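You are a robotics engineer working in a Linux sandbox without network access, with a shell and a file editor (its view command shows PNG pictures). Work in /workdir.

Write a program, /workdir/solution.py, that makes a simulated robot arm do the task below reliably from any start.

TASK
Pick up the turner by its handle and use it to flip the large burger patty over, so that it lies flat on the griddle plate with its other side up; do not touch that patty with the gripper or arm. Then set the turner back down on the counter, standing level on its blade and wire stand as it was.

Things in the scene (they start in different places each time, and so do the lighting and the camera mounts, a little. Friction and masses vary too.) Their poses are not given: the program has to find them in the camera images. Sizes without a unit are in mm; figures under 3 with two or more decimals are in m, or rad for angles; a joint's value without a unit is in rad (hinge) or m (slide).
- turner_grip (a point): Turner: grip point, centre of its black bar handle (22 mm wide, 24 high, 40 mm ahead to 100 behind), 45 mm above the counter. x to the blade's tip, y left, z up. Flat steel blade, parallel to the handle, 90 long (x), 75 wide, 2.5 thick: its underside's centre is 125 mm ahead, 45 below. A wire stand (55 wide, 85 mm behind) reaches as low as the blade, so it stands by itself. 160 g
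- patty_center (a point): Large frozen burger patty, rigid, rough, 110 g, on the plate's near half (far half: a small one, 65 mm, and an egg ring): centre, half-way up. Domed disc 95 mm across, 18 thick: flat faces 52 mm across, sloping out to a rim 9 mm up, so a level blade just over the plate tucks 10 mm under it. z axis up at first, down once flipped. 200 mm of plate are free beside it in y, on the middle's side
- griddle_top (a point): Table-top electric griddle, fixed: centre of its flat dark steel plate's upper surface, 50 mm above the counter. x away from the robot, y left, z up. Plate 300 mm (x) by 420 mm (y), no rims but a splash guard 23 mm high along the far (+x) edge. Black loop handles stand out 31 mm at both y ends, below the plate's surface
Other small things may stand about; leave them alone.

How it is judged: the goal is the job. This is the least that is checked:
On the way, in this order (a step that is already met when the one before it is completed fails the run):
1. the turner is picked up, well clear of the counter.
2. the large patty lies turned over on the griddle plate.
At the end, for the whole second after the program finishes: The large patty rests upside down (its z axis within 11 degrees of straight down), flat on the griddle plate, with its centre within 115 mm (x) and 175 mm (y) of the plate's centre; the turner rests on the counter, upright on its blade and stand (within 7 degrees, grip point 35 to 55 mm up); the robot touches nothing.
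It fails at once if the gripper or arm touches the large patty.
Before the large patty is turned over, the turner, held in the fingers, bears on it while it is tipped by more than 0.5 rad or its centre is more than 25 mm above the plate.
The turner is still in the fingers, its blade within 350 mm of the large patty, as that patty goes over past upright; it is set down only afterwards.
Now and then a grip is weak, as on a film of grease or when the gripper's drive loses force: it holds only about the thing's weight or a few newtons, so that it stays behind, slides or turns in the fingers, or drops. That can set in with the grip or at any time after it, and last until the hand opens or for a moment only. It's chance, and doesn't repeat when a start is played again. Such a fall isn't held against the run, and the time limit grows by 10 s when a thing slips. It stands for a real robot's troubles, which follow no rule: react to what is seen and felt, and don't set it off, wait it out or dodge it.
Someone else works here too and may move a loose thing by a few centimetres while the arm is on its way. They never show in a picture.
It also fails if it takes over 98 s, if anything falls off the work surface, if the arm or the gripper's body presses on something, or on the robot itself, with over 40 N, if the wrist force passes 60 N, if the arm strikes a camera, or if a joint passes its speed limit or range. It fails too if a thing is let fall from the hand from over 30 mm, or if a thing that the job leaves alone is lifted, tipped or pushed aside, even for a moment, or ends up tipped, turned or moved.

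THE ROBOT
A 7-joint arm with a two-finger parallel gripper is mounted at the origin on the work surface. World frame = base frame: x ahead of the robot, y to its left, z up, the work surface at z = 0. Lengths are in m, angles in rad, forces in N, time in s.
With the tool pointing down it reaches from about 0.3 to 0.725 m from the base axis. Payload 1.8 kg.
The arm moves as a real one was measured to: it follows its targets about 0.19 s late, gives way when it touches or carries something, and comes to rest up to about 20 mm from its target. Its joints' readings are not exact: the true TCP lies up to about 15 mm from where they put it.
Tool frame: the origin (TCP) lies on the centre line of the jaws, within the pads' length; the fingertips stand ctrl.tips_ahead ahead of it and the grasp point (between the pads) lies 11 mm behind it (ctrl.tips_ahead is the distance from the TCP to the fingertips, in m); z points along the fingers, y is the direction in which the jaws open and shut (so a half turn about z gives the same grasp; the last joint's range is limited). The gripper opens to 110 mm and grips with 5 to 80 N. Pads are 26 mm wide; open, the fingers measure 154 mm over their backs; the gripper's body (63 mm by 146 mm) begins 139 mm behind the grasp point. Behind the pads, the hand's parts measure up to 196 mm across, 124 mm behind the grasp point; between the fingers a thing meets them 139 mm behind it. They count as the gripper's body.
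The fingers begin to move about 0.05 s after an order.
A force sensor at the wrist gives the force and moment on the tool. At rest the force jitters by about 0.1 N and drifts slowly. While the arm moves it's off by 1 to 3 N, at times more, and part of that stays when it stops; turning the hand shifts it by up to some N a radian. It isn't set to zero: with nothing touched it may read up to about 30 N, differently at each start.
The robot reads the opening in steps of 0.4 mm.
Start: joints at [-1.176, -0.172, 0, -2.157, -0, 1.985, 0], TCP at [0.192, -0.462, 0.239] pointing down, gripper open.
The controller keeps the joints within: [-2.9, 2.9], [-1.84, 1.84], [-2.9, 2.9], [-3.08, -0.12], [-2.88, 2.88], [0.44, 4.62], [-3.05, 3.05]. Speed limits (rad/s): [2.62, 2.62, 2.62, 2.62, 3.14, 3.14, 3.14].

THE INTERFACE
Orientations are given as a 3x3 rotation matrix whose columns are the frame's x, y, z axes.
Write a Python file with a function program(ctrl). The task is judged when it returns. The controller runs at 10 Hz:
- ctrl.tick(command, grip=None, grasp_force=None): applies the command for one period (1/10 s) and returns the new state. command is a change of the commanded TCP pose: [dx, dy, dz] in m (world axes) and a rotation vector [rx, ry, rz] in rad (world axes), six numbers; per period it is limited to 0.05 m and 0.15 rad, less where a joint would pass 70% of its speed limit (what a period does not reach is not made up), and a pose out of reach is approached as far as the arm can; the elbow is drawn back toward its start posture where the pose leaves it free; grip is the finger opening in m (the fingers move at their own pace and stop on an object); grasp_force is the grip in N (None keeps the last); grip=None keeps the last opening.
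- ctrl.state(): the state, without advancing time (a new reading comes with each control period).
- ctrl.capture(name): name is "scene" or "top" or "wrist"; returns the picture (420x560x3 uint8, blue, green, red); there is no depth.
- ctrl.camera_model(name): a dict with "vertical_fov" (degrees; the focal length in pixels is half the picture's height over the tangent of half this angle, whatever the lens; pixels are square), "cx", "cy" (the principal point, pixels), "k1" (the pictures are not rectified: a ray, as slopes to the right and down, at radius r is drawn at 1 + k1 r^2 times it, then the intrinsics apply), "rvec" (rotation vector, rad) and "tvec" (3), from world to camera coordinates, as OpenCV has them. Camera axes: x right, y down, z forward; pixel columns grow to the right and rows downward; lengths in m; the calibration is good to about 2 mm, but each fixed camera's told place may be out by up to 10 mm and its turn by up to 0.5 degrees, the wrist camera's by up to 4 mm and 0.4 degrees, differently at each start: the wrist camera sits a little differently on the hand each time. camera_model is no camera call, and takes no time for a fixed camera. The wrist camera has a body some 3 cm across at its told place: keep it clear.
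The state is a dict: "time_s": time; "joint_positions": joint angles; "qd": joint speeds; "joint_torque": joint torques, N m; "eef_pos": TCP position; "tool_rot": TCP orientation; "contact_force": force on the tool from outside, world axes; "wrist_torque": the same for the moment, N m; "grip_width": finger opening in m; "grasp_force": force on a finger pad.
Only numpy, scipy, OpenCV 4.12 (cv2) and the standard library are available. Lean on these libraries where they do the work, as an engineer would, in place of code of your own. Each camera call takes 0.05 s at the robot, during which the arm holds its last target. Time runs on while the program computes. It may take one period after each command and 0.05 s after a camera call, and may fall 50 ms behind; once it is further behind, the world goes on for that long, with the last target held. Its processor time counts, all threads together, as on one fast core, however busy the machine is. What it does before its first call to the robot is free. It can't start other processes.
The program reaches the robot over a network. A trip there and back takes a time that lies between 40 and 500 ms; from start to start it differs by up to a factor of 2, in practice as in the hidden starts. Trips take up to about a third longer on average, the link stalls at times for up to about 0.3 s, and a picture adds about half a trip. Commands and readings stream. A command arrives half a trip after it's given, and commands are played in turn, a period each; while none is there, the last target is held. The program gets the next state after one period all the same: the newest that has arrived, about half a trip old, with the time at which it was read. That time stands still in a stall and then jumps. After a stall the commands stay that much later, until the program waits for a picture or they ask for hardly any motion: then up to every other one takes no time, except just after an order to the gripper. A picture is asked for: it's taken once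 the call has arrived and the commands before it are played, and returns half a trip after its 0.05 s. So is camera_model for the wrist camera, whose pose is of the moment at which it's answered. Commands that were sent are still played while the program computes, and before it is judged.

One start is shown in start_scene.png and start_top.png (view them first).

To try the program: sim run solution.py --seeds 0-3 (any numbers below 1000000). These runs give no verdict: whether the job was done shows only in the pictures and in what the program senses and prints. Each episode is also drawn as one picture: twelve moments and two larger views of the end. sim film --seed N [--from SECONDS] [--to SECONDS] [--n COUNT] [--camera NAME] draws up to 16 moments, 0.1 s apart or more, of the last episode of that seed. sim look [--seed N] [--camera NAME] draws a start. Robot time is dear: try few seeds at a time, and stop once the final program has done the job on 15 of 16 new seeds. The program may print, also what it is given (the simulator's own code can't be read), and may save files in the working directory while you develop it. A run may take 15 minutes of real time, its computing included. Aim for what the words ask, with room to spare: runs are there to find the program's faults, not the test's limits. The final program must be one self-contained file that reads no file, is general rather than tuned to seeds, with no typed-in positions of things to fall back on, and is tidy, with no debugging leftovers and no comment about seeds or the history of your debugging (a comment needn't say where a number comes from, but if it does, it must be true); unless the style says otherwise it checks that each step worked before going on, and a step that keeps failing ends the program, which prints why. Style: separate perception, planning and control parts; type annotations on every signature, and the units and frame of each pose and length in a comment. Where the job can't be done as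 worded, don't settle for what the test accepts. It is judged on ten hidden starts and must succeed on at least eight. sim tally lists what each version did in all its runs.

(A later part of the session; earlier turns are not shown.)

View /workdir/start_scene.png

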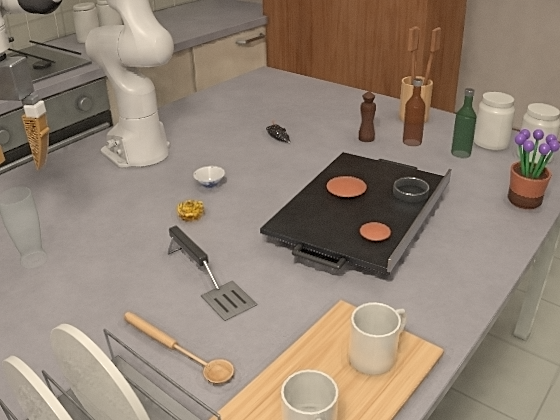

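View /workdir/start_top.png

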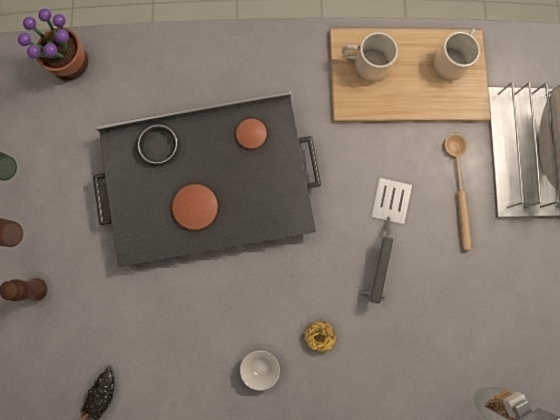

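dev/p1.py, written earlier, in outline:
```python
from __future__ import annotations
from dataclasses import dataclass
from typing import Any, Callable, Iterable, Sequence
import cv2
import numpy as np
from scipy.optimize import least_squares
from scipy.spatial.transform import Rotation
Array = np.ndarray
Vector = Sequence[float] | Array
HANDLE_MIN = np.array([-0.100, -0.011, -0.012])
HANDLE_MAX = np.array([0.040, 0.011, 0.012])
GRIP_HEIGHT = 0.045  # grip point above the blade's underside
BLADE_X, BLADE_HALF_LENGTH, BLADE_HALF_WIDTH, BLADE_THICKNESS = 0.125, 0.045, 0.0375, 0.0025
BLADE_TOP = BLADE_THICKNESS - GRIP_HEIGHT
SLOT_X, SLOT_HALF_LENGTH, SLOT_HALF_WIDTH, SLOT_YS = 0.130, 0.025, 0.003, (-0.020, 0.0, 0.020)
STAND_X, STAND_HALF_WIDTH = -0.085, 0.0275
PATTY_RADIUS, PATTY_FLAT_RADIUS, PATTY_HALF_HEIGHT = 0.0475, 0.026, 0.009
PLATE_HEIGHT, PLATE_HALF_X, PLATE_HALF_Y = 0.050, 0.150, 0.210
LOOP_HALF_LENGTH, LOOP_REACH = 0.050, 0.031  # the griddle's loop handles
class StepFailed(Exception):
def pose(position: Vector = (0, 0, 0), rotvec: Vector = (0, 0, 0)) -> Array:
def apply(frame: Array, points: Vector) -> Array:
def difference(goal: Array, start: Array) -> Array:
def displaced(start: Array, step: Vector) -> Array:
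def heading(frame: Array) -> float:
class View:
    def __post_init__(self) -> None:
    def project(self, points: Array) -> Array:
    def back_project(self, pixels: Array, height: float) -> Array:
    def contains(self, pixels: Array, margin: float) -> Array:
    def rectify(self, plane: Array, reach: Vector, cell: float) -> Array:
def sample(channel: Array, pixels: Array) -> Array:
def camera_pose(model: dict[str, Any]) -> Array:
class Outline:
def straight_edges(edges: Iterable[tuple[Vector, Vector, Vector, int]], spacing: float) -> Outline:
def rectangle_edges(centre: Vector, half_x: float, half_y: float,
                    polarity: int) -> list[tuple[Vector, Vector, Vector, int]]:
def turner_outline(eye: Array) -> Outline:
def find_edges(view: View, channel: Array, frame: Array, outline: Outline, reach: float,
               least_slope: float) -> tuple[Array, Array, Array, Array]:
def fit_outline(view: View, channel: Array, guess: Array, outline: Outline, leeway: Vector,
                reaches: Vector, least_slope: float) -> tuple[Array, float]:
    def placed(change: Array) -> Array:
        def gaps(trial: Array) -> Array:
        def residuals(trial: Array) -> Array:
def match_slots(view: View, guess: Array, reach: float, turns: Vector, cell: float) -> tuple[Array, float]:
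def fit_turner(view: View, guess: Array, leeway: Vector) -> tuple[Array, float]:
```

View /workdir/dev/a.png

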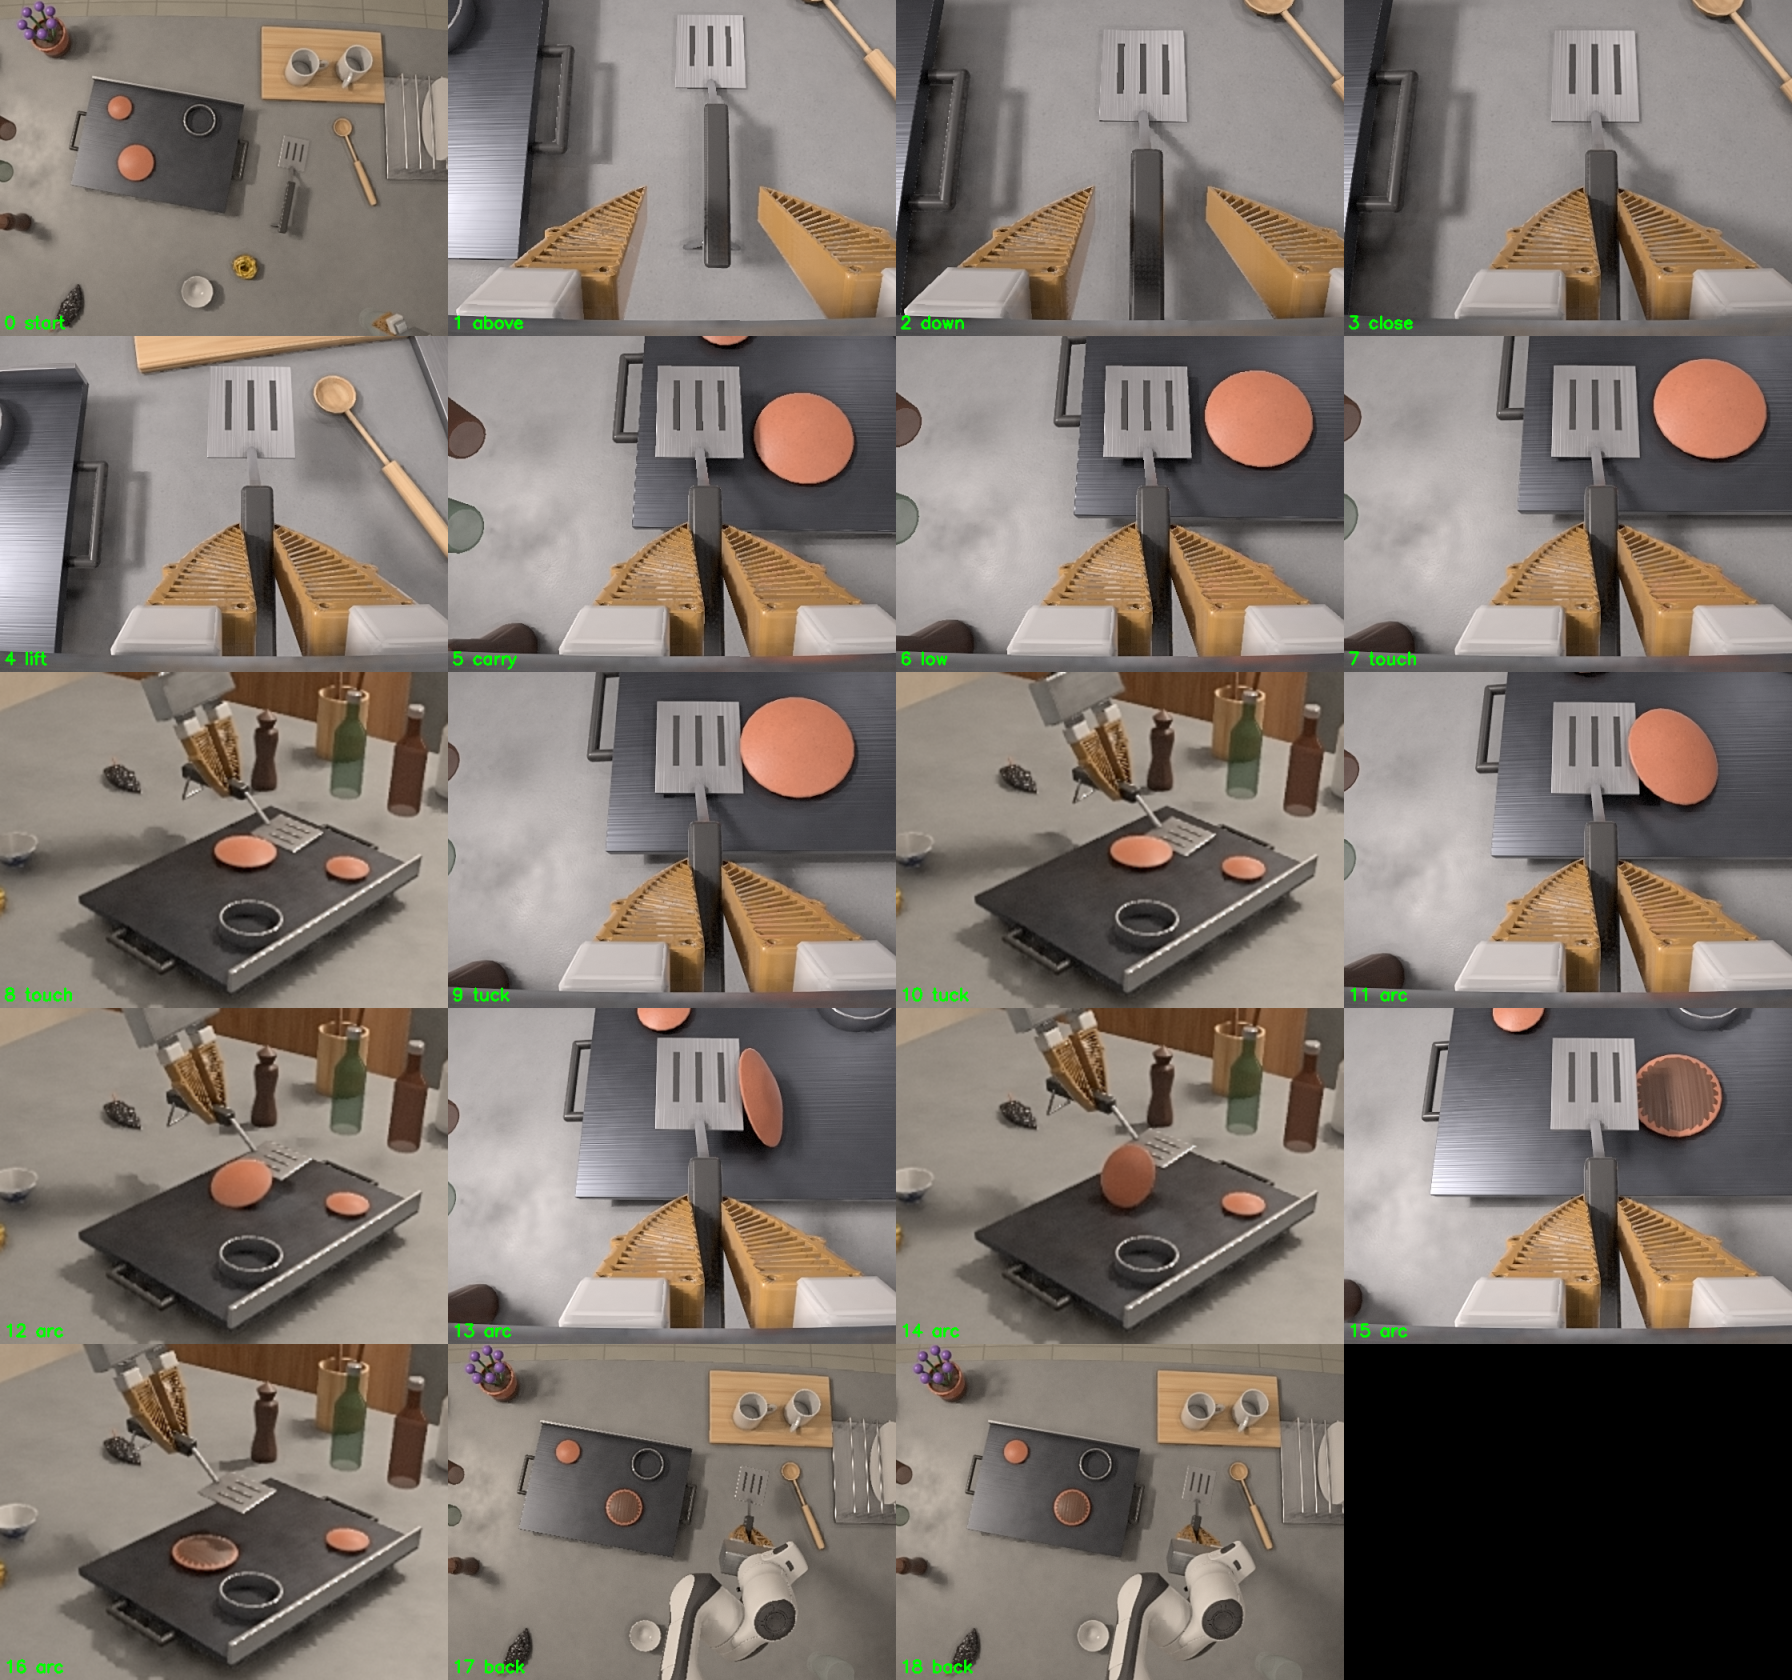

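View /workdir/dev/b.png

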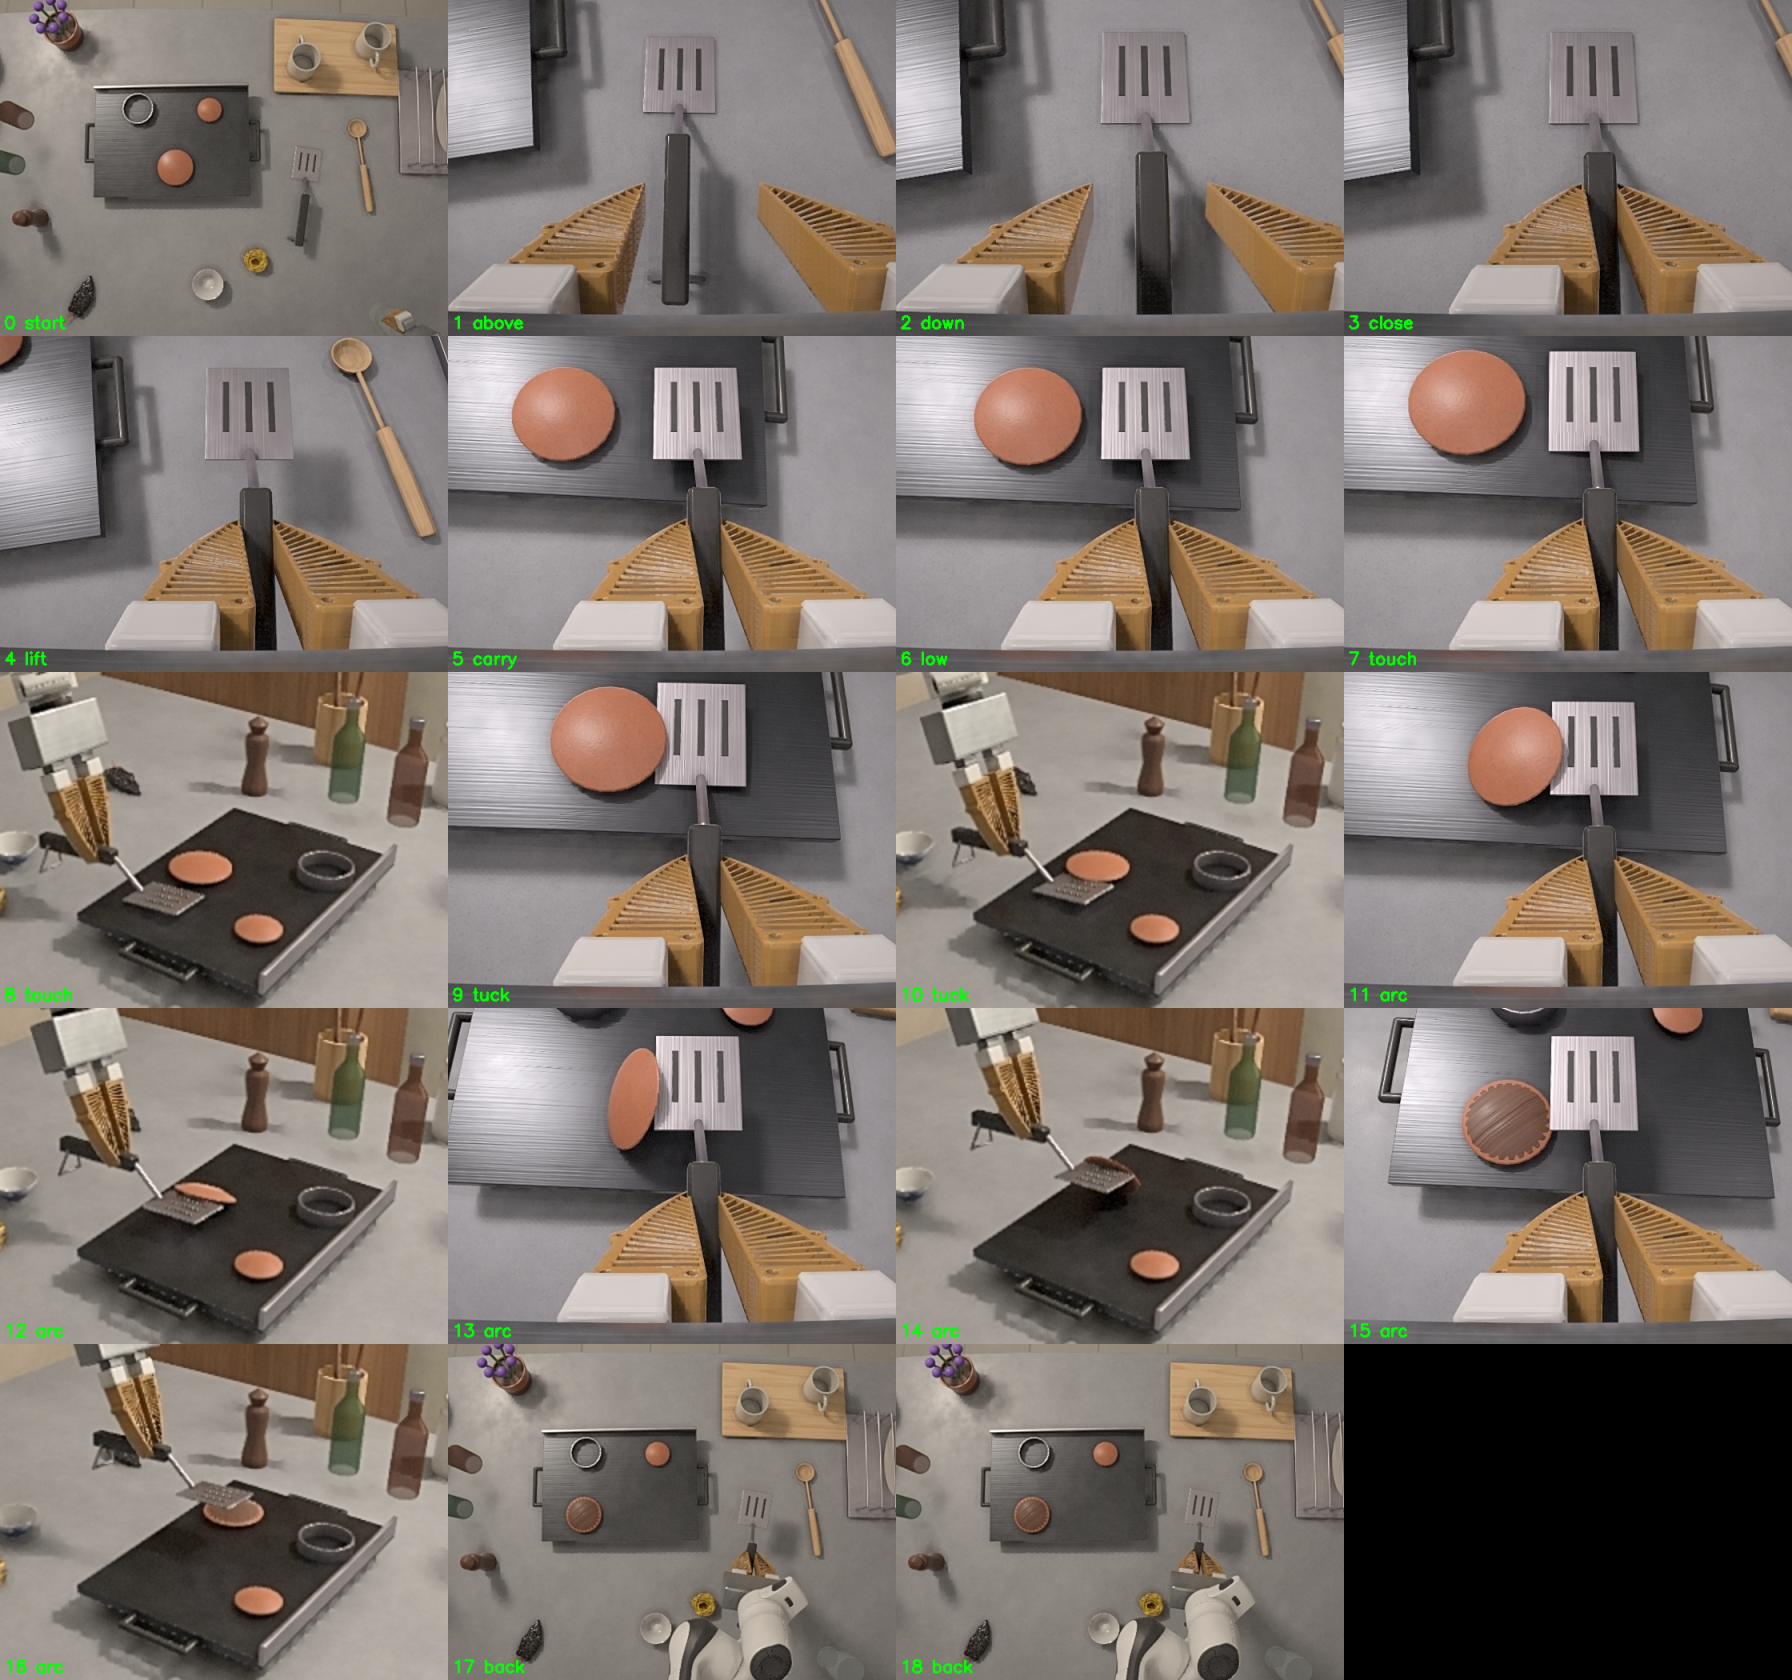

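```bash
cd /workdir; cat > dev/pl.py <<'E'
import sys,pickle,glob; sys.path.insert(0,'dev')
from p1 import *
np.set_printoptions(precision=1,suppress=True,linewidth=190,floatmode='fixed')
D=pickle.load(open(sorted(glob.glob('dev/ep_*.pkl'))[int(sys.argv[1])],'rb'))
for tag,T,s in D['log'][::int(sys.argv[3])]:
    if tag not in sys.argv[2]: continue
    H=np.eye(4);H[:3,:3]=s['tool_rot'];H[:3,3]=s['eef_pos']
    print(tag,'%.2f'%s['time_s'],H[:3,3]*1e3,difference(T,H)*1e3,s['contact_force'],s['wrist_torque']*100,'%.1f %.1f'%(s['grip_width']*1e3,s['grasp_force']))
E
python3 dev/pl.py -1 close,lift,touch,tuck 2; python3 dev/pl.py -2 close,lift,low,touch,tuck,arc 2
```

```text
close 8.57 [ 495.0 -244.7   46.5] [-1.4 -1.4 -1.6  1.1  3.5 -0.9] [ 3.9 -0.1 -0.1] [ 19.5 101.4   1.3] 79.9 0.0
close 8.76 [ 495.0 -244.7   46.5] [-1.4 -1.4 -1.6  1.1  3.5 -0.9] [ 4.0 -0.0 -0.0] [ 19.5 101.1   0.7] 79.9 0.0
close 8.93 [ 495.0 -244.6   46.5] [-1.5 -1.4 -1.6  1.1  3.5 -0.9] [ 4.0 -0.0  0.0] [ 19.8 101.8   1.1] 63.0 0.0
close 9.16 [ 495.1 -244.7   46.6] [-1.5 -1.3 -1.7  1.3  3.7 -0.8] [3.0 0.6 1.0] [ 29.8 116.6   4.7] 19.7 70.0
close 9.31 [ 495.1 -244.7   46.6] [-1.5 -1.4 -1.6  1.2  3.8 -0.8] [3.5 0.2 0.1] [ 22.2 109.6   1.8] 20.4 24.4
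close 9.53 [ 495.1 -244.7   46.6] [-1.5 -1.4 -1.6  1.0  3.9 -0.7] [3.4 0.1 0.2] [ 20.5 113.3   2.4] 20.4 23.2
lift 10.33 [ 495.1 -244.7   46.6] [-1.5 -1.4  1.8  0.3  4.3 -0.2] [3.1 0.5 0.4] [ 24.4 121.6   3.6] 20.4 23.2
lift 10.49 [ 495.1 -244.7   46.5] [-1.5 -1.4 24.3  0.3  4.3 -0.1] [2.8 0.3 0.6] [ 24.1 121.7   6.7] 20.4 23.2
lift 10.75 [ 495.1 -244.7   46.6] [-1.5 -1.4 56.7  0.3  4.3 -0.1] [3.0 0.4 0.4] [ 24.0 121.3   4.6] 20.4 23.2
lift 10.90 [ 495.2 -244.8   46.6] [-1.7 -1.3 85.7  1.8  3.6 -2.9] [ 2.9  0.3 -1.4] [ 26.2 130.3   1.4] 20.4 23.2
lift 11.18 [ 503.8 -253.4   62.4] [-10.2   7.3  82.5  24.7  -5.9 -10.3] [ 4.3  0.1 -2.9] [ 21.7 121.7  -0.1] 20.4 23.2
lift 11.38 [ 510.2 -255.1   94.5] [-16.7   9.0  50.4  25.5   3.5  -9.6] [ 4.4  0.0 -1.2] [ 25.1 117.5   0.5] 20.4 23.2
lift 11.58 [ 509.7 -253.8  123.9] [-16.2   7.8  21.0  21.4   8.5  -9.2] [ 3.8  0.1 -0.6] [ 24.1 118.9   1.7] 20.4 23.2
lift 11.74 [ 508.1 -252.9  138.9] [-14.5   6.8   6.0  20.3  13.3  -7.5] [ 4.2  0.5 -1.2] [ 23.3 117.4   0.7] 20.4 23.2
lift 11.97 [ 504.6 -251.7  140.6] [-11.1   5.7   4.3  19.2  10.9  -5.9] [ 4.1  0.1 -1.8] [ 27.1 124.1   1.9] 20.4 23.2
touch 18.59 [494.4 -21.8 118.9] [-2.1  1.2 -0.7  4.7 -0.2  2.2] [ 4.5 -0.4 -1.4] [ 25.8 117.3   1.0] 20.4 23.2
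touch 18.79 [494.4 -21.8 118.9] [-2.1  1.1 -1.7  4.6 -0.2  2.2] [ 4.5 -0.2 -1.5] [ 25.7 116.2   0.2] 20.4 23.2
touch 18.90 [494.4 -21.8 118.9] [-2.1  1.1 -2.7  4.6 -0.2  2.2] [ 4.5 -0.4 -1.3] [ 25.4 118.6   0.6] 20.4 23.2
touch 19.19 [494.4 -22.0 118.9] [-2.1  1.3 -3.7  5.5  0.0  2.2] [ 4.2 -0.3 -1.4] [ 25.9 117.6   0.6] 20.4 23.2
touch 19.38 [494.1 -22.1 118.6] [-1.8  1.5 -4.4  6.2  0.5  2.5] [ 4.1 -0.4 -1.1] [ 27.4 118.0  -0.2] 20.4 23.2
touch 19.57 [494.0 -22.2 117.7] [-1.7  1.6 -4.5  6.7  0.6  2.6] [ 4.3 -0.4 -1.4] [ 25.3 117.7  -0.7] 20.4 23.2
touch 19.77 [493.9 -22.3 116.7] [-1.6  1.7 -4.5  6.8  0.5  2.6] [ 4.4 -0.3 -1.1] [ 27.1 117.7   0.4] 20.4 23.2
touch 19.98 [493.9 -22.3 115.6] [-1.6  1.7 -4.4  7.0  0.5  2.7] [ 4.1  0.4 -1.0] [ 27.6 117.1   1.0] 20.4 23.2
touch 20.18 [494.0 -22.4 114.7] [-1.7  1.7 -4.5  7.1  0.5  2.8] [ 4.0 -0.2 -1.2] [ 26.9 118.9   0.6] 20.4 23.2
touch 20.38 [494.0 -22.4 113.8] [-1.7  1.8 -4.6  7.2  0.4  2.9] [ 3.7  0.1 -1.5] [ 26.9 118.3  -0.1] 20.4 23.2
touch 20.56 [494.0 -22.4 113.0] [-1.7  1.8 -4.8  7.4  0.5  2.9] [ 3.9  0.2 -1.5] [ 26.9 118.2   1.2] 20.4 23.2
touch 20.78 [494.0 -22.5 111.9] [-1.7  1.9 -4.7  7.6  0.5  3.0] [ 3.8 -0.3 -1.4] [ 27.2 118.5   0.9] 20.4 23.2
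touch 20.98 [494.0 -22.5 111.0] [-1.7  1.9 -4.8  7.7  0.5  3.1] [ 4.2  0.2 -1.5] [ 26.9 118.1   1.1] 20.4 23.2
touch 21.15 [494.0 -22.6 110.1] [-1.7  1.9 -4.9  7.8  0.5  3.1] [ 4.0  0.0 -1.4] [ 27.5 118.1   0.1] 20.4 23.2
touch 21.38 [494.0 -22.6 109.0] [-1.7  2.0 -4.8  8.0  0.5  3.2] [ 4.1 -0.3 -1.2] [ 27.9 117.2  -0.1] 20.4 23.2
touch 21.59 [494.0 -22.7 108.0] [-1.7  2.0 -4.8  8.2  0.5  3.2] [ 3.9 -0.2 -1.3] [ 25.8 117.5   0.6] 20.4 23.2
touch 21.79 [494.0 -22.7 107.0] [-1.7  2.0 -4.8  8.3  0.5  3.3] [ 4.2  0.0 -1.0] [ 27.0 117.5   0.9] 20.4 23.2
touch 21.99 [494.1 -22.6 106.0] [-1.8  2.0 -4.8  8.4  0.5  3.2] [ 4.1  0.2 -1.5] [ 28.2 117.7   2.2] 20.4 23.2
touch 22.18 [494.1 -22.8 105.1] [-1.8  2.2 -4.9  8.8  0.5  3.3] [ 4.1 -0.1 -1.3] [ 27.4 118.3   1.3] 20.4 23.2
touch 22.38 [494.1 -22.9 104.1] [-1.8  2.3 -4.9  9.1  0.7  3.5] [ 3.9  0.2 -1.1] [ 28.5 116.8   1.3] 20.4 23.2
touch 22.58 [494.1 -22.9 103.2] [-1.8  2.3 -5.0  9.3  0.7  3.5] [ 4.0 -0.1 -1.1] [ 27.0 119.0   2.3] 20.4 23.2
touch 22.78 [494.1 -23.0 102.2] [-1.8  2.4 -5.0  9.5  0.7  3.7] [ 4.3  0.1 -1.2] [ 26.9 117.4   1.6] 20.4 23.2
touch 22.98 [494.2 -23.0 101.2] [-1.9  2.4 -5.0  9.7  0.7  3.7] [ 4.5  0.2 -1.2] [ 26.9 117.6   1.4] 20.4 23.2
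touch 23.18 [494.2 -23.0 100.3] [-1.9  2.4 -5.1  9.8  0.9  3.8] [ 4.3  0.2 -0.8] [ 28.8 118.1   0.6] 20.4 23.2
touch 23.38 [494.2 -22.9  99.4] [-1.9  2.3 -5.2  9.9  1.0  3.8] [ 4.6 -0.1 -1.1] [ 27.1 117.1   0.3] 20.4 23.2
touch 23.56 [494.2 -22.7  98.5] [-1.9  2.1 -4.8  9.8  1.0  3.7] [ 4.2  0.3 -1.3] [ 28.0 117.3   0.2] 20.4 23.2
touch 23.75 [494.2 -22.5  97.6] [-1.9  1.8 -3.9  9.6  1.0  3.5] [ 4.2  0.2 -1.3] [ 26.6 117.2  -0.0] 20.4 23.2
touch 23.98 [494.3 -22.0  96.4] [-2.0  1.4 -2.7  9.2  1.1  3.2] [ 4.0  0.0 -1.1] [ 26.6 117.2   0.3] 20.4 23.2
touch 24.17 [494.2 -21.8  95.7] [-1.9  1.2 -2.0  9.1  0.8  3.1] [ 4.1 -0.0 -1.3] [ 29.0 118.6   0.9] 20.4 23.2
tuck 25.68 [494.2 -23.3  95.5] [-1.9  2.7 -1.5 10.7  1.0  4.4] [ 4.1  0.3 -1.3] [ 29.8 118.3   0.7] 20.4 23.2
tuck 25.85 [494.2 -23.3  95.5] [-1.9  2.7 -0.1 10.7  1.0  4.4] [ 3.9  0.3 -1.3] [ 29.5 116.4   2.9] 20.4 23.2
tuck 26.07 [494.2 -23.3  95.5] [-1.9  2.9  0.2 10.7  1.0  4.4] [ 3.8  0.3 -1.4] [ 30.2 116.9   1.1] 20.4 23.2
tuck 26.21 [494.2 -23.3  95.6] [-2.0  4.9  0.1 10.3  1.2  4.3] [ 4.0  0.4 -1.4] [ 27.9 118.0   1.8] 20.4 23.2
tuck 26.48 [494.3 -23.0  95.8] [-2.3  8.2 -0.0  9.2  1.5  4.0] [ 3.9  0.4 -1.3] [ 27.4 118.3   0.9] 20.4 23.2
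tuck 26.68 [494.3 -22.5  95.8] [-2.5 12.3 -0.1  9.1  1.6  3.9] [ 4.2  0.3 -1.5] [ 27.9 118.4   0.4] 20.4 23.2
tuck 26.87 [494.3 -21.4  95.7] [-2.8 16.4 -0.0  8.6  1.8  4.3] [ 4.1 -0.1 -1.5] [ 27.5 118.7  -0.2] 20.4 23.2
tuck 27.01 [494.3 -20.2  95.7] [-3.1 20.4  0.0  8.1  2.0  4.9] [ 4.2 -0.1 -1.4] [ 26.4 118.1  -0.7] 20.4 23.2
tuck 27.28 [494.3 -13.0  95.2] [-3.3 18.2  0.5  5.7  2.1  3.9] [ 3.7 -0.0 -1.6] [ 24.8 116.8  -2.4] 20.4 23.2
tuck 27.48 [494.2  -5.5  94.7] [-3.4 14.9  1.0  3.1  2.2  2.1] [ 4.2 -0.0 -1.6] [ 26.4 116.6  -0.7] 20.4 23.2
tuck 27.68 [493.9   1.6  94.2] [-3.3 10.5  1.5  0.7  2.3  0.6] [ 4.2 -1.0 -1.2] [ 15.0 116.5  -7.7] 20.4 23.2
tuck 27.84 [493.7   4.9  93.8] [-3.1  8.3  1.9 -0.8  2.3  3.2] [ 4.0 -1.5 -1.0] [ -7.6 110.9 -24.8] 20.4 23.2
tuck 28.07 [493.3   7.9  93.2] [-2.7  5.3  2.5 -1.3  2.2  6.1] [ 4.2 -1.5 -1.3] [-10.2 105.8 -25.9] 20.4 23.2
tuck 28.25 [493.1  10.4  92.9] [-2.5  2.8  2.8 -1.8  2.1  6.5] [ 4.5 -1.6 -1.4] [-10.0 106.1 -26.6] 20.4 23.2
tuck 28.45 [493.0  11.5  92.8] [-2.4  1.7  2.9 -1.9  2.2  6.7] [ 4.5 -1.2 -1.2] [-10.0 107.4 -26.4] 20.4 23.2
tuck 28.67 [492.9  11.7  92.8] [-2.3  1.5  3.0 -1.5  2.3  7.0] [ 4.5 -1.3 -1.2] [-12.2 107.1 -27.4] 20.4 23.2
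close 8.50 [ 570.4 -268.3   47.1] [  0.1   0.6  -1.1   3.8   3.1 -13.7] [ -0.3  -3.1 -12.9] [44.7 92.3  2.5] 79.9 0.0
close 8.72 [ 570.4 -268.2   47.1] [  0.0   0.5  -1.1   3.8   3.1 -13.8] [ -0.4  -3.2 -12.9] [46.1 93.0  1.2] 79.9 0.0
close 8.92 [ 570.6 -268.1   47.2] [ -0.2   0.4  -1.2   3.9   3.2 -14.1] [ -0.2   1.3 -10.0] [212.4  27.4  75.4] 27.8 2.7
close 9.12 [ 571.2 -267.8   47.1] [ -0.8   0.1  -1.2   4.1   3.6 -14.4] [ -1.6  -2.1 -12.0] [ 65.4 123.4  10.2] 19.7 69.9
close 9.27 [ 571.3 -267.9   47.1] [ -0.9   0.2  -1.2   3.7   3.4 -14.4] [ -1.9  -2.2 -11.8] [ 65.9 125.2   6.8] 19.7 69.9
close 9.48 [ 571.4 -268.0   47.2] [ -1.0   0.3  -1.2   3.3   3.2 -14.4] [ -2.1  -2.2 -11.8] [ 65.0 123.7   8.2] 19.7 69.9
lift 10.30 [ 571.8 -268.3   47.2] [ -1.4   0.6   2.2   2.1   2.5 -14.8] [ -1.5  -2.7 -12.5] [ 58.7 113.0   7.5] 19.7 69.9
lift 10.50 [ 571.8 -268.3   47.2] [ -1.4   0.6  24.7   2.1   2.5 -14.8] [ -1.7  -2.6 -12.5] [ 58.7 114.0   7.7] 19.7 69.9
lift 10.69 [ 571.8 -268.3   47.2] [ -1.4   0.6  57.1   2.2   2.4 -14.9] [ -1.2  -2.8 -12.9] [ 54.3 114.4   5.4] 19.7 69.9
lift 10.90 [ 573.3 -268.7   49.0] [ -2.9   0.9  84.4   5.1   2.3 -13.7] [ -0.3  -3.1 -14.9] [ 57.9 120.5   5.5] 19.7 69.9
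lift 11.09 [ 576.5 -273.0   65.8] [ -6.1   5.3  80.2  11.7   6.4 -11.1] [ -0.8  -3.1 -15.0] [ 51.5 121.1   2.6] 19.7 69.9
lift 11.28 [ 579.2 -275.8   97.0] [ -8.8   8.1  49.0  13.4  10.8 -10.8] [ -0.3  -2.5 -13.5] [ 47.4 112.7   0.7] 19.7 69.9
lift 11.47 [ 579.7 -275.2  128.0] [ -9.2   7.5  17.9  14.5  16.1 -10.6] [  0.2  -3.4 -13.4] [ 50.7 107.9   2.7] 19.7 69.9
lift 11.69 [ 578.6 -274.0  142.1] [-8.2  6.3  3.9 13.9 18.3 -9.8] [ -0.3  -3.5 -13.8] [ 51.3 112.7   2.1] 19.7 69.9
lift 11.87 [ 577.9 -273.7  141.5] [-7.5  6.0  4.5 12.1 15.8 -9.8] [  0.2  -3.3 -14.2] [ 50.7 117.4   1.2] 19.7 69.9
low 16.92 [536.2 276.1 138.1] [-2.5  9.4 -3.6 16.3  5.3 -6.4] [ -0.2  -3.5 -14.3] [ 25.3 116.8   0.6] 19.7 69.9
low 17.17 [536.2 276.0 138.1] [ -7.5   4.2 -17.9  16.3   5.3  -6.3] [ -0.5  -3.4 -14.4] [ 25.5 118.3   1.9] 19.7 69.9
low 17.38 [536.5 274.9 136.9] [-10.4   2.4 -24.4  19.1   6.3  -5.7] [ -0.6  -2.7 -13.9] [ 28.0 113.7   2.6] 19.7 69.9
low 17.55 [536.2 271.3 131.1] [-10.1   6.1 -18.6  28.1   6.0  -2.4] [ -0.2  -2.7 -13.6] [ 32.8 111.9   3.9] 19.7 69.9
low 17.75 [532.3 264.3 117.4] [-6.2 13.1 -4.8 38.5 -0.1  2.6] [ -0.7  -3.4 -15.6] [ 29.7 119.1  -0.1] 19.7 69.9
low 17.98 [529.6 261.8 108.9] [-3.5 15.6  3.6 37.8 -5.6  3.9] [ -0.7  -3.2 -13.8] [ 22.1 106.1  -2.2] 19.7 69.9
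low 18.16 [529.6 262.4 109.0] [-3.5 14.9  3.5 36.7 -4.6  3.6] [  0.0  -3.2 -13.9] [ 30.4 114.4   1.7] 19.7 69.9
low 18.39 [529.4 262.8 108.9] [-1.6  7.1  1.8 18.5 -2.2  1.4] [ -0.3  -2.7 -13.9] [ 30.1 116.1   1.0] 19.7 69.9
low 18.56 [529.5 262.8 108.9] [-3.4 14.6  3.7 36.9 -4.3  3.1] [ -0.3  -2.9 -14.0] [ 31.1 115.1   1.5] 19.7 69.9
low 18.79 [529.8 264.5 109.5] [-3.7 12.9  3.1 33.1 -2.1  2.1] [  0.0  -3.0 -13.9] [ 25.8 116.5  -1.4] 19.7 69.9
low 18.97 [529.6 271.7 111.5] [-3.5  5.7  1.0 18.7  4.2 -2.3] [ -0.4  -2.6 -14.6] [ 28.4 115.5   1.4] 19.7 69.9
low 19.18 [528.4 277.8 112.6] [-2.3 -0.4 -0.1  8.7  7.8 -6.0] [ -0.6  -2.8 -14.6] [ 27.6 119.7   3.1] 19.7 69.9
touch 19.99 [528.7 277.3 112.5] [-2.6  0.1 -0.5  8.3  8.4 -5.1] [ -0.3  -2.9 -14.6] [ 25.0 119.5   2.2] 19.7 69.9
touch 20.19 [528.8 277.3 112.5] [-2.6  0.1 -1.5  8.3  8.4 -5.0] [ -0.3  -3.0 -14.7] [ 24.4 117.8   1.1] 19.7 69.9
touch 20.40 [528.8 277.2 112.5] [-2.7  0.2 -2.4  8.2  8.4 -4.8] [ -0.3  -3.0 -14.6] [ 23.6 117.9   1.8] 19.7 69.9
touch 20.59 [528.5 277.0 112.1] [-2.4  0.3 -3.1  7.6  8.0 -3.8] [ -0.3  -3.2 -14.6] [ 23.9 118.6   2.7] 19.7 69.9
touch 20.77 [528.1 276.9 111.7] [-2.0  0.4 -3.6  6.9  7.4 -2.8] [ -0.2  -3.1 -14.6] [ 24.8 118.6   1.8] 19.7 69.9
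touch 20.99 [527.6 276.9 111.1] [-1.5  0.5 -4.1  5.8  6.8 -1.4] [ -0.5  -3.1 -14.6] [ 24.9 117.1   1.2] 19.7 69.9
touch 21.18 [527.3 276.9 110.4] [-1.2  0.5 -4.4  4.7  5.9 -0.1] [ -0.6  -2.9 -14.2] [ 23.9 118.4   1.7] 19.7 69.9
touch 21.35 [527.1 277.0 109.5] [-1.0  0.3 -4.5  3.7  4.7  0.9] [ -0.4  -3.0 -14.3] [ 23.1 117.8   2.8] 19.7 69.9
touch 21.59 [526.9 277.1 108.3] [-0.8  0.2 -4.3  3.1  4.0  1.5] [ -0.4  -3.3 -14.2] [ 23.8 117.1   2.0] 19.7 69.9
touch 21.80 [526.9 277.0 107.4] [-0.8  0.3 -4.3  3.1  4.1  1.6] [ -0.3  -3.3 -14.2] [ 23.5 117.5   2.4] 19.7 69.9
touch 21.98 [526.9 277.0 106.5] [-0.8  0.3 -4.5  3.1  4.2  1.6] [ -0.2  -3.8 -14.1] [ 22.9 117.8   2.6] 19.7 69.9
touch 22.13 [526.9 277.0 105.7] [-0.8  0.4 -4.7  3.1  4.3  1.7] [ -0.1  -3.5 -14.0] [ 23.7 117.4   2.6] 19.7 69.9
touch 22.37 [526.8 277.0 104.5] [-0.7  0.4 -4.5  3.2  4.4  1.7] [ -0.1  -3.3 -14.0] [ 23.0 118.6   2.2] 19.7 69.9
touch 22.61 [526.8 276.9 103.3] [-0.7  0.4 -4.3  3.2  4.5  1.7] [ -0.5  -3.8 -14.3] [ 25.2 117.2   2.1] 19.7 69.9
touch 22.80 [526.7 276.9 102.4] [-0.6  0.5 -4.3  3.2  4.5  1.7] [ -0.6  -3.6 -14.0] [ 24.4 117.0   0.4] 19.7 69.9
touch 22.98 [526.7 276.9 101.5] [-0.6  0.5 -4.5  3.3  4.6  1.7] [ -0.4  -3.3 -13.9] [ 23.5 117.5   1.7] 19.7 69.9
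touch 23.21 [526.6 276.8 100.3] [-0.5  0.5 -4.3  3.3  4.7  1.8] [ -0.4  -3.2 -13.9] [ 23.2 117.7   1.7] 19.7 69.9
touch 23.39 [526.6 276.8  99.4] [-0.5  0.6 -4.4  3.3  4.8  1.7] [ -0.9  -3.0 -13.6] [ 21.4 117.3   0.0] 19.7 69.9
touch 23.59 [526.7 276.9  99.3] [-0.6  0.5 -5.2  3.3  6.0  2.0] [ -0.9  -3.2 -13.1] [ 20.5 116.8  -2.0] 19.7 69.9
touch 23.78 [526.7 276.9  99.1] [-0.6  0.4 -6.0  3.4  7.0  2.2] [ -1.5  -3.4 -12.6] [ 16.3 119.3  -4.6] 19.7 69.9
touch 23.98 [526.7 277.0  98.9] [-0.6  0.3 -6.9  3.4  8.0  2.5] [ -2.0  -3.4 -12.0] [ 12.4 123.3  -6.1] 19.7 69.9
touch 24.20 [526.8 277.1  98.7] [-0.7  0.2 -7.1  3.5  9.2  2.6] [ -2.0  -3.4 -11.3] [  7.9 121.0  -9.6] 19.7 69.9
touch 24.41 [526.8 277.2  98.5] [-0.7  0.2 -7.0  3.5 10.3  2.9] [ -2.3  -3.6 -11.1] [  5.1 124.8  -9.7] 19.7 69.9
touch 24.60 [526.7 277.3  98.3] [-0.6  0.1 -6.8  3.5 11.3  3.0] [ -2.5  -3.6 -10.6] [  2.3 122.0 -12.0] 19.7 69.9
touch 24.77 [526.7 277.3  98.3] [-0.6  0.1 -6.8  3.4 11.5  3.2] [ -2.5  -3.6 -10.6] [  2.4 125.3 -12.4] 19.7 69.9
tuck 26.09 [526.7 277.3  98.3] [-0.6  0.1 -6.4  3.6 11.8  2.9] [ -2.6  -3.9 -10.6] [  3.3 126.7 -11.7] 19.7 69.9
tuck 26.29 [526.7 277.3  98.3] [-0.6  0.0 -5.1  3.6 11.8  2.9] [ -2.5  -3.6 -10.7] [  1.7 125.4 -13.7] 19.7 69.9
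tuck 26.37 [526.7 277.3  98.3] [-0.6 -0.2 -4.7  3.6 11.8  2.9] [ -2.5  -3.7 -10.9] [  1.8 126.8 -12.5] 19.7 69.9
tuck 26.67 [526.7 277.3  98.3] [-1.0 -2.2 -4.7  3.7 11.9  2.9] [ -2.5  -4.0 -10.8] [  1.8 127.0 -12.2] 19.7 69.9
tuck 26.89 [526.7 277.3  98.3] [-1.7 -5.8 -4.7  3.8 11.9  2.8] [ -2.5  -3.8 -10.7] [  2.7 126.5 -12.5] 19.7 69.9
tuck 27.07 [526.8 277.3  98.3] [ -2.7 -10.3  -4.8   3.5  12.2   2.9] [ -2.1  -3.5 -11.7] [ 14.4 125.2  -4.1] 19.7 69.9
tuck 27.27 [527.2 277.0  98.4] [ -4.1 -15.1  -4.9   0.3  12.9   3.6] [ -2.3  -2.9 -11.3] [ 28.0 120.7   4.8] 19.7 69.9
tuck 27.48 [527.5 276.8  98.2] [ -5.3 -19.9  -4.6  -4.4  13.5   4.1] [-4.0 -2.9 -9.1] [ 26.3 123.5   4.9] 19.7 69.9
tuck 27.69 [527.4 276.3  98.4] [ -6.1 -24.0  -4.8 -11.2  14.8   4.8] [-3.2 -1.5 -9.3] [ 60.2 108.8  28.3] 19.7 69.9
tuck 27.86 [527.3 275.8  98.6] [ -6.7 -26.9  -5.1 -18.1  16.1   5.4] [ -1.8  -0.9 -10.4] [80.9 77.6 47.8] 19.7 69.9
tuck 28.07 [528.1 272.2  98.6] [ -7.8 -25.4  -5.1 -20.8  17.4   5.6] [ -0.7  -0.8 -10.7] [80.8 57.7 48.9] 19.7 69.9
tuck 28.27 [528.1 268.0  98.6] [ -7.9 -21.5  -5.0 -20.2  17.7   5.5] [ -0.4  -1.6 -10.8] [75.0 44.5 47.0] 19.7 69.9
tuck 28.49 [527.6 264.3  98.5] [ -7.5 -17.7  -5.0 -19.5  17.6   5.6] [ -0.0  -1.0 -11.4] [74.4 41.5 44.2] 19.7 69.9
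tuck 28.69 [527.3 262.0  98.5] [ -7.1 -15.5  -5.0 -19.1  17.5   5.9] [  0.5  -1.6 -11.2] [70.4 42.6 43.6] 19.7 69.9
tuck 28.89 [527.1 261.3  98.5] [ -7.0 -14.8  -5.0 -19.1  17.5   6.1] [  0.4  -1.4 -11.1] [72.1 42.7 44.7] 19.7 69.9
arc 30.21 [527.1 261.2  98.6] [ -7.0 -15.0  -2.7 -20.4  17.8   5.8] [ -0.2  -1.2 -10.9] [76.8 47.7 48.1] 19.7 69.9
arc 30.43 [527.1 261.2  98.6] [ -7.2 -16.0   1.9 -20.4  17.8   5.8] [ -0.3  -1.2 -10.8] [77.2 49.4 47.8] 19.7 69.9
arc 30.62 [527.1 261.0  98.7] [ -7.4 -17.2   6.4 -19.8  18.0   4.9] [ -0.4  -1.6 -11.6] [63.0 65.9 37.4] 19.7 69.9
arc 30.63 [527.1 260.9  98.7] [ -7.7 -18.8  10.8 -19.7  18.0   4.8] [ -0.6  -1.8 -11.7] [62.0 65.8 34.7] 19.7 69.9
arc 31.02 [526.4 254.5  99.2] [ -7.3 -14.4  14.7 -15.2  16.0   3.5] [ -0.6  -3.5 -14.1] [ 20.9 114.9   2.6] 19.7 69.9
arc 31.23 [525.5 252.7  99.6] [ -6.7 -15.0  19.2 -15.7  13.9   4.4] [ -0.4  -3.2 -14.6] [ 19.3 121.9   1.5] 19.7 69.9
arc 31.43 [525.4 252.2 102.5] [ -7.1 -17.3  22.2 -19.3  13.1   3.9] [ -0.1  -2.9 -14.7] [ 27.7 130.5   7.3] 19.7 69.9
arc 31.63 [525.3 251.2 106.5] [ -7.6 -19.6  23.8 -21.4  13.5   2.1] [ -0.4  -2.5 -14.9] [ 36.6 128.7  14.2] 19.7 69.9
arc 31.82 [525.4 249.9 111.2] [ -7.9 -20.1  21.8 -22.3  14.4   0.8] [ -0.0  -2.4 -15.0] [ 41.9 125.5  18.5] 19.7 69.9
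arc 31.99 [525.4 248.2 116.1] [ -7.9 -18.4  17.0 -22.6  14.9   0.4] [ -0.3  -2.3 -15.2] [ 42.3 122.4  19.3] 19.7 69.9
arc 33.41 [522.7 240.1 128.6] [ -5.5 -12.2   7.1 -20.1  14.4   0.3] [ -0.6  -2.4 -14.7] [ 41.1 126.0  17.7] 19.7 69.9
arc 33.64 [522.7 240.1 128.6] [ -6.2 -16.3  12.3 -20.1  14.4   0.4] [ -0.4  -2.3 -14.6] [ 40.4 127.4  17.4] 19.7 69.9
arc 33.84 [522.8 239.8 129.0] [ -7.0 -20.5  16.7 -20.9  13.6   0.4] [ -0.7  -2.4 -15.0] [ 43.0 128.8  19.4] 19.7 69.9
arc 33.99 [523.1 238.0 131.4] [ -8.1 -23.5  18.7 -21.0  12.7   0.8] [ -0.1  -2.9 -15.2] [ 40.1 125.9  18.6] 19.7 69.9
arc 34.23 [523.1 233.7 137.5] [ -9.0 -24.4  16.8 -20.6  13.9   1.1] [ -0.1  -2.3 -14.8] [ 40.8 122.6  17.6] 19.7 69.9
arc 34.43 [522.5 229.4 142.9] [ -9.2 -25.6  15.1 -20.5  14.7   0.6] [  0.1  -2.1 -14.4] [ 44.1 119.5  21.7] 19.7 69.9
arc 34.64 [521.7 224.9 148.1] [ -9.4 -26.8  13.2 -20.3  15.7  -0.3] [ -0.7  -2.2 -14.6] [ 46.0 115.3  23.6] 19.7 69.9
arc 34.83 [521.1 220.8 152.5] [ -9.7 -28.6  11.7 -20.2  17.3  -1.4] [ -0.4  -2.3 -14.1] [ 46.7 110.3  23.9] 19.7 69.9
arc 35.04 [520.2 216.6 156.0] [ -8.8 -24.4   8.2 -20.0  17.8  -2.2] [ -0.5  -2.2 -14.5] [ 48.1 110.1  26.8] 19.7 69.9
arc 35.23 [519.4 211.3 159.1] [ -8.0 -19.1   5.1 -19.2  17.6  -1.9] [  0.3  -2.3 -14.0] [ 43.3 107.7  24.3] 19.7 69.9
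arc 36.53 [517.8 203.1 162.2] [ -7.4 -17.1   4.4 -18.9  17.0  -0.5] [  0.2  -2.3 -14.0] [ 40.2 106.3  20.6] 19.7 69.9
arc 36.78 [517.8 203.0 162.2] [ -8.4 -23.4   6.4 -18.9  17.0  -0.5] [  0.0  -2.2 -14.0] [ 40.1 106.0  21.6] 19.7 69.9
arc 37.00 [517.8 201.2 162.9] [ -9.5 -28.1   7.2 -19.7  16.4  -0.9] [ -0.0  -1.8 -14.1] [ 41.5 106.2  22.1] 19.7 69.9
arc 37.20 [517.4 195.3 164.9] [-10.2 -28.7   6.2 -18.8  16.4  -0.2] [ -0.3  -2.8 -14.1] [ 34.2 105.1  16.2] 19.7 69.9
arc 37.39 [516.3 189.0 167.0] [-10.1 -29.0   4.7 -17.5  16.5   0.5] [ -0.4  -1.8 -13.9] [ 31.0 106.2  12.4] 19.7 69.9
arc 37.58 [514.9 182.3 168.1] [ -9.8 -29.0   3.5 -16.7  15.7   1.5] [ -0.1  -3.0 -13.7] [ 25.7 110.4   8.4] 19.7 69.9
arc 37.79 [513.2 174.4 168.1] [ -9.2 -27.7   3.1 -15.6  13.2   3.3] [ -0.1  -2.6 -14.0] [ 21.2 116.4   4.2] 19.7 69.9
arc 37.94 [512.1 168.9 167.9] [ -8.0 -22.2   3.3 -14.7  11.7   4.2] [ -0.7  -3.5 -13.9] [ 14.5 118.1   1.2] 19.7 69.9
arc 38.16 [510.8 164.8 167.9] [ -6.7 -18.1   3.3 -14.1  10.8   4.6] [ -0.3  -2.7 -14.5] [ 20.9 117.5   3.1] 19.7 69.9
arc 38.40 [509.3 157.7 167.2] [ -5.3 -11.0   4.0 -12.7   8.1   5.3] [ -0.4  -3.5 -14.3] [ 14.0 118.4  -0.6] 19.7 70.0
arc 38.54 [508.8 155.3 167.2] [ -4.7  -8.6   4.0 -12.5   7.6   6.0] [ -0.5  -2.9 -14.5] [ 14.9 117.6  -0.1] 19.7 70.0
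arc 38.77 [508.5 154.7 167.4] [ -4.4  -8.0   3.8 -13.9   6.9   5.9] [ -0.4  -2.6 -14.2] [ 17.1 118.6   1.5] 19.7 70.0
```

```bash
cd /workdir; cat > dev/t2.py <<'E'
import sys,pickle,glob; sys.path.insert(0,'dev')
from p1 import *
np.set_printoptions(precision=3,suppress=True,linewidth=190)
GRASP=pose(rotvec=(0,-.45,0))@np.diag([1.,-1,-1,1])@pose((0,0,0.011));inv=np.linalg.inv
out=[]
for f in sorted(glob.glob('dev/ep_*.pkl')):
    D=pickle.load(open(f,'rb'))
    Q=np.array([s['joint_positions'] for _,_,s in D['log']]);print(Q.min(0),Q.max(0),[round(s['grasp_force']) for _,_,s in D['log'][::20]])
    for k in (3,5):
        n,im,m,c,h,tag=D['shots'][k];v=View(im,m,c)
        T,sc=match_slots(v,h@inv(GRASP),.02,[0],.0015);T,sh=fit_turner(v,T,(.005,.005,.005,.0,.0,.02))
        o=turner_outline(apply(inv(T),c[:3,3]));b=cv2.resize(im[20:260,240:380],None,fx=3,fy=3,interpolation=cv2.INTER_CUBIC)
        for x in v.project(apply(T,o.points)): cv2.circle(b,(int(round((x[0]-240)*3+1)),int(round((x[1]-20)*3+1))),1,(0,255,0),-1)
        out.append(b)
        px,nn,fo,_=find_edges(v,v.brightness,T,o,3,.015);g=((px-v.project(apply(T,o.points)))*nn).sum(1)
        key=[tuple(np.r_[w,np.round(p@np.abs(w),4),pp]) for w,p,pp in zip(o.outward,o.points,o.polarity)]
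        print([(round(float(np.median([a for a,kk,ff in zip(g,key,fo) if kk==q and ff] or [9])),1)) for q in dict.fromkeys(key)])
    for k in (5,15):
        n,im,m,c,h,tag=D['shots'][k];x,y={(5,0):(445,128),(15,0):(420,110),(5,1):(145,98),(15,1):(205,142)}[k,len(out)//2-1]
        print(np.median(im[y-25:y+25,x-25:x+25].reshape(-1,3),0),np.median(im[300:330,250:270].reshape(-1,3),0))
cv2.imwrite('dev/a.png',np.hstack(out))
E
python3 dev/t2.py
```

View /workdir/dev/a.png

```text
[-1.176 -0.33  -0.643 -2.713 -0.755  1.985 -0.824] [ 0.487  0.253  0.778 -2.164  0.635  3.055  1.36 ] [0, 0, 0, 0, 70, 70, 70, 70, 70, 70, 70, 70, 70, 70, 70, 70, 70]
[0.2, 0.1, 0.3, -0.3, 0.6, 0.0, -0.1, -0.1, 0.0, 0.1, -0.1, -0.1, 9.0, -1.1, 9.0, 9.0, -0.5, -0.4]
[0.3, 0.6, 0.0, -0.2, -0.0, 0.3, 0.2, -0.2, 0.1, -0.0, -0.1, 0.4, 9.0, -1.6, 9.0, 2.9, -0.0, -1.2]
[105. 134. 213.] [ 95.  132.5 171. ]
[ 83.  97. 131.] [101. 142. 182.]
[-1.176 -0.423 -0.488 -2.858 -0.241  1.985 -1.304] [ 0.026  0.087  0.357 -2.164  1.084  3.077  0.441] [0, 0, 0, 0, 23, 23, 23, 23, 23, 23, 23, 23, 70, 70, 70, 70]
[0.1, 0.3, 0.4, -0.2, -0.1, 0.3, -0.3, -0.2, -0.1, 0.3, -0.5, -0.1, 9.0, -3.0, 9.0, 9.0, -0.7, -1.1]
[0.2, 0.2, 0.1, -0.0, 0.1, 0.3, -0.2, -0.3, -0.0, 0.3, -0.4, -0.2, 9.0, 9.0, 9.0, 9.0, -0.9, -1.8]
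[109. 130. 191.] [ 95.  137.  176.5]
[ 84.  95. 126.] [ 98. 141. 182.]
```

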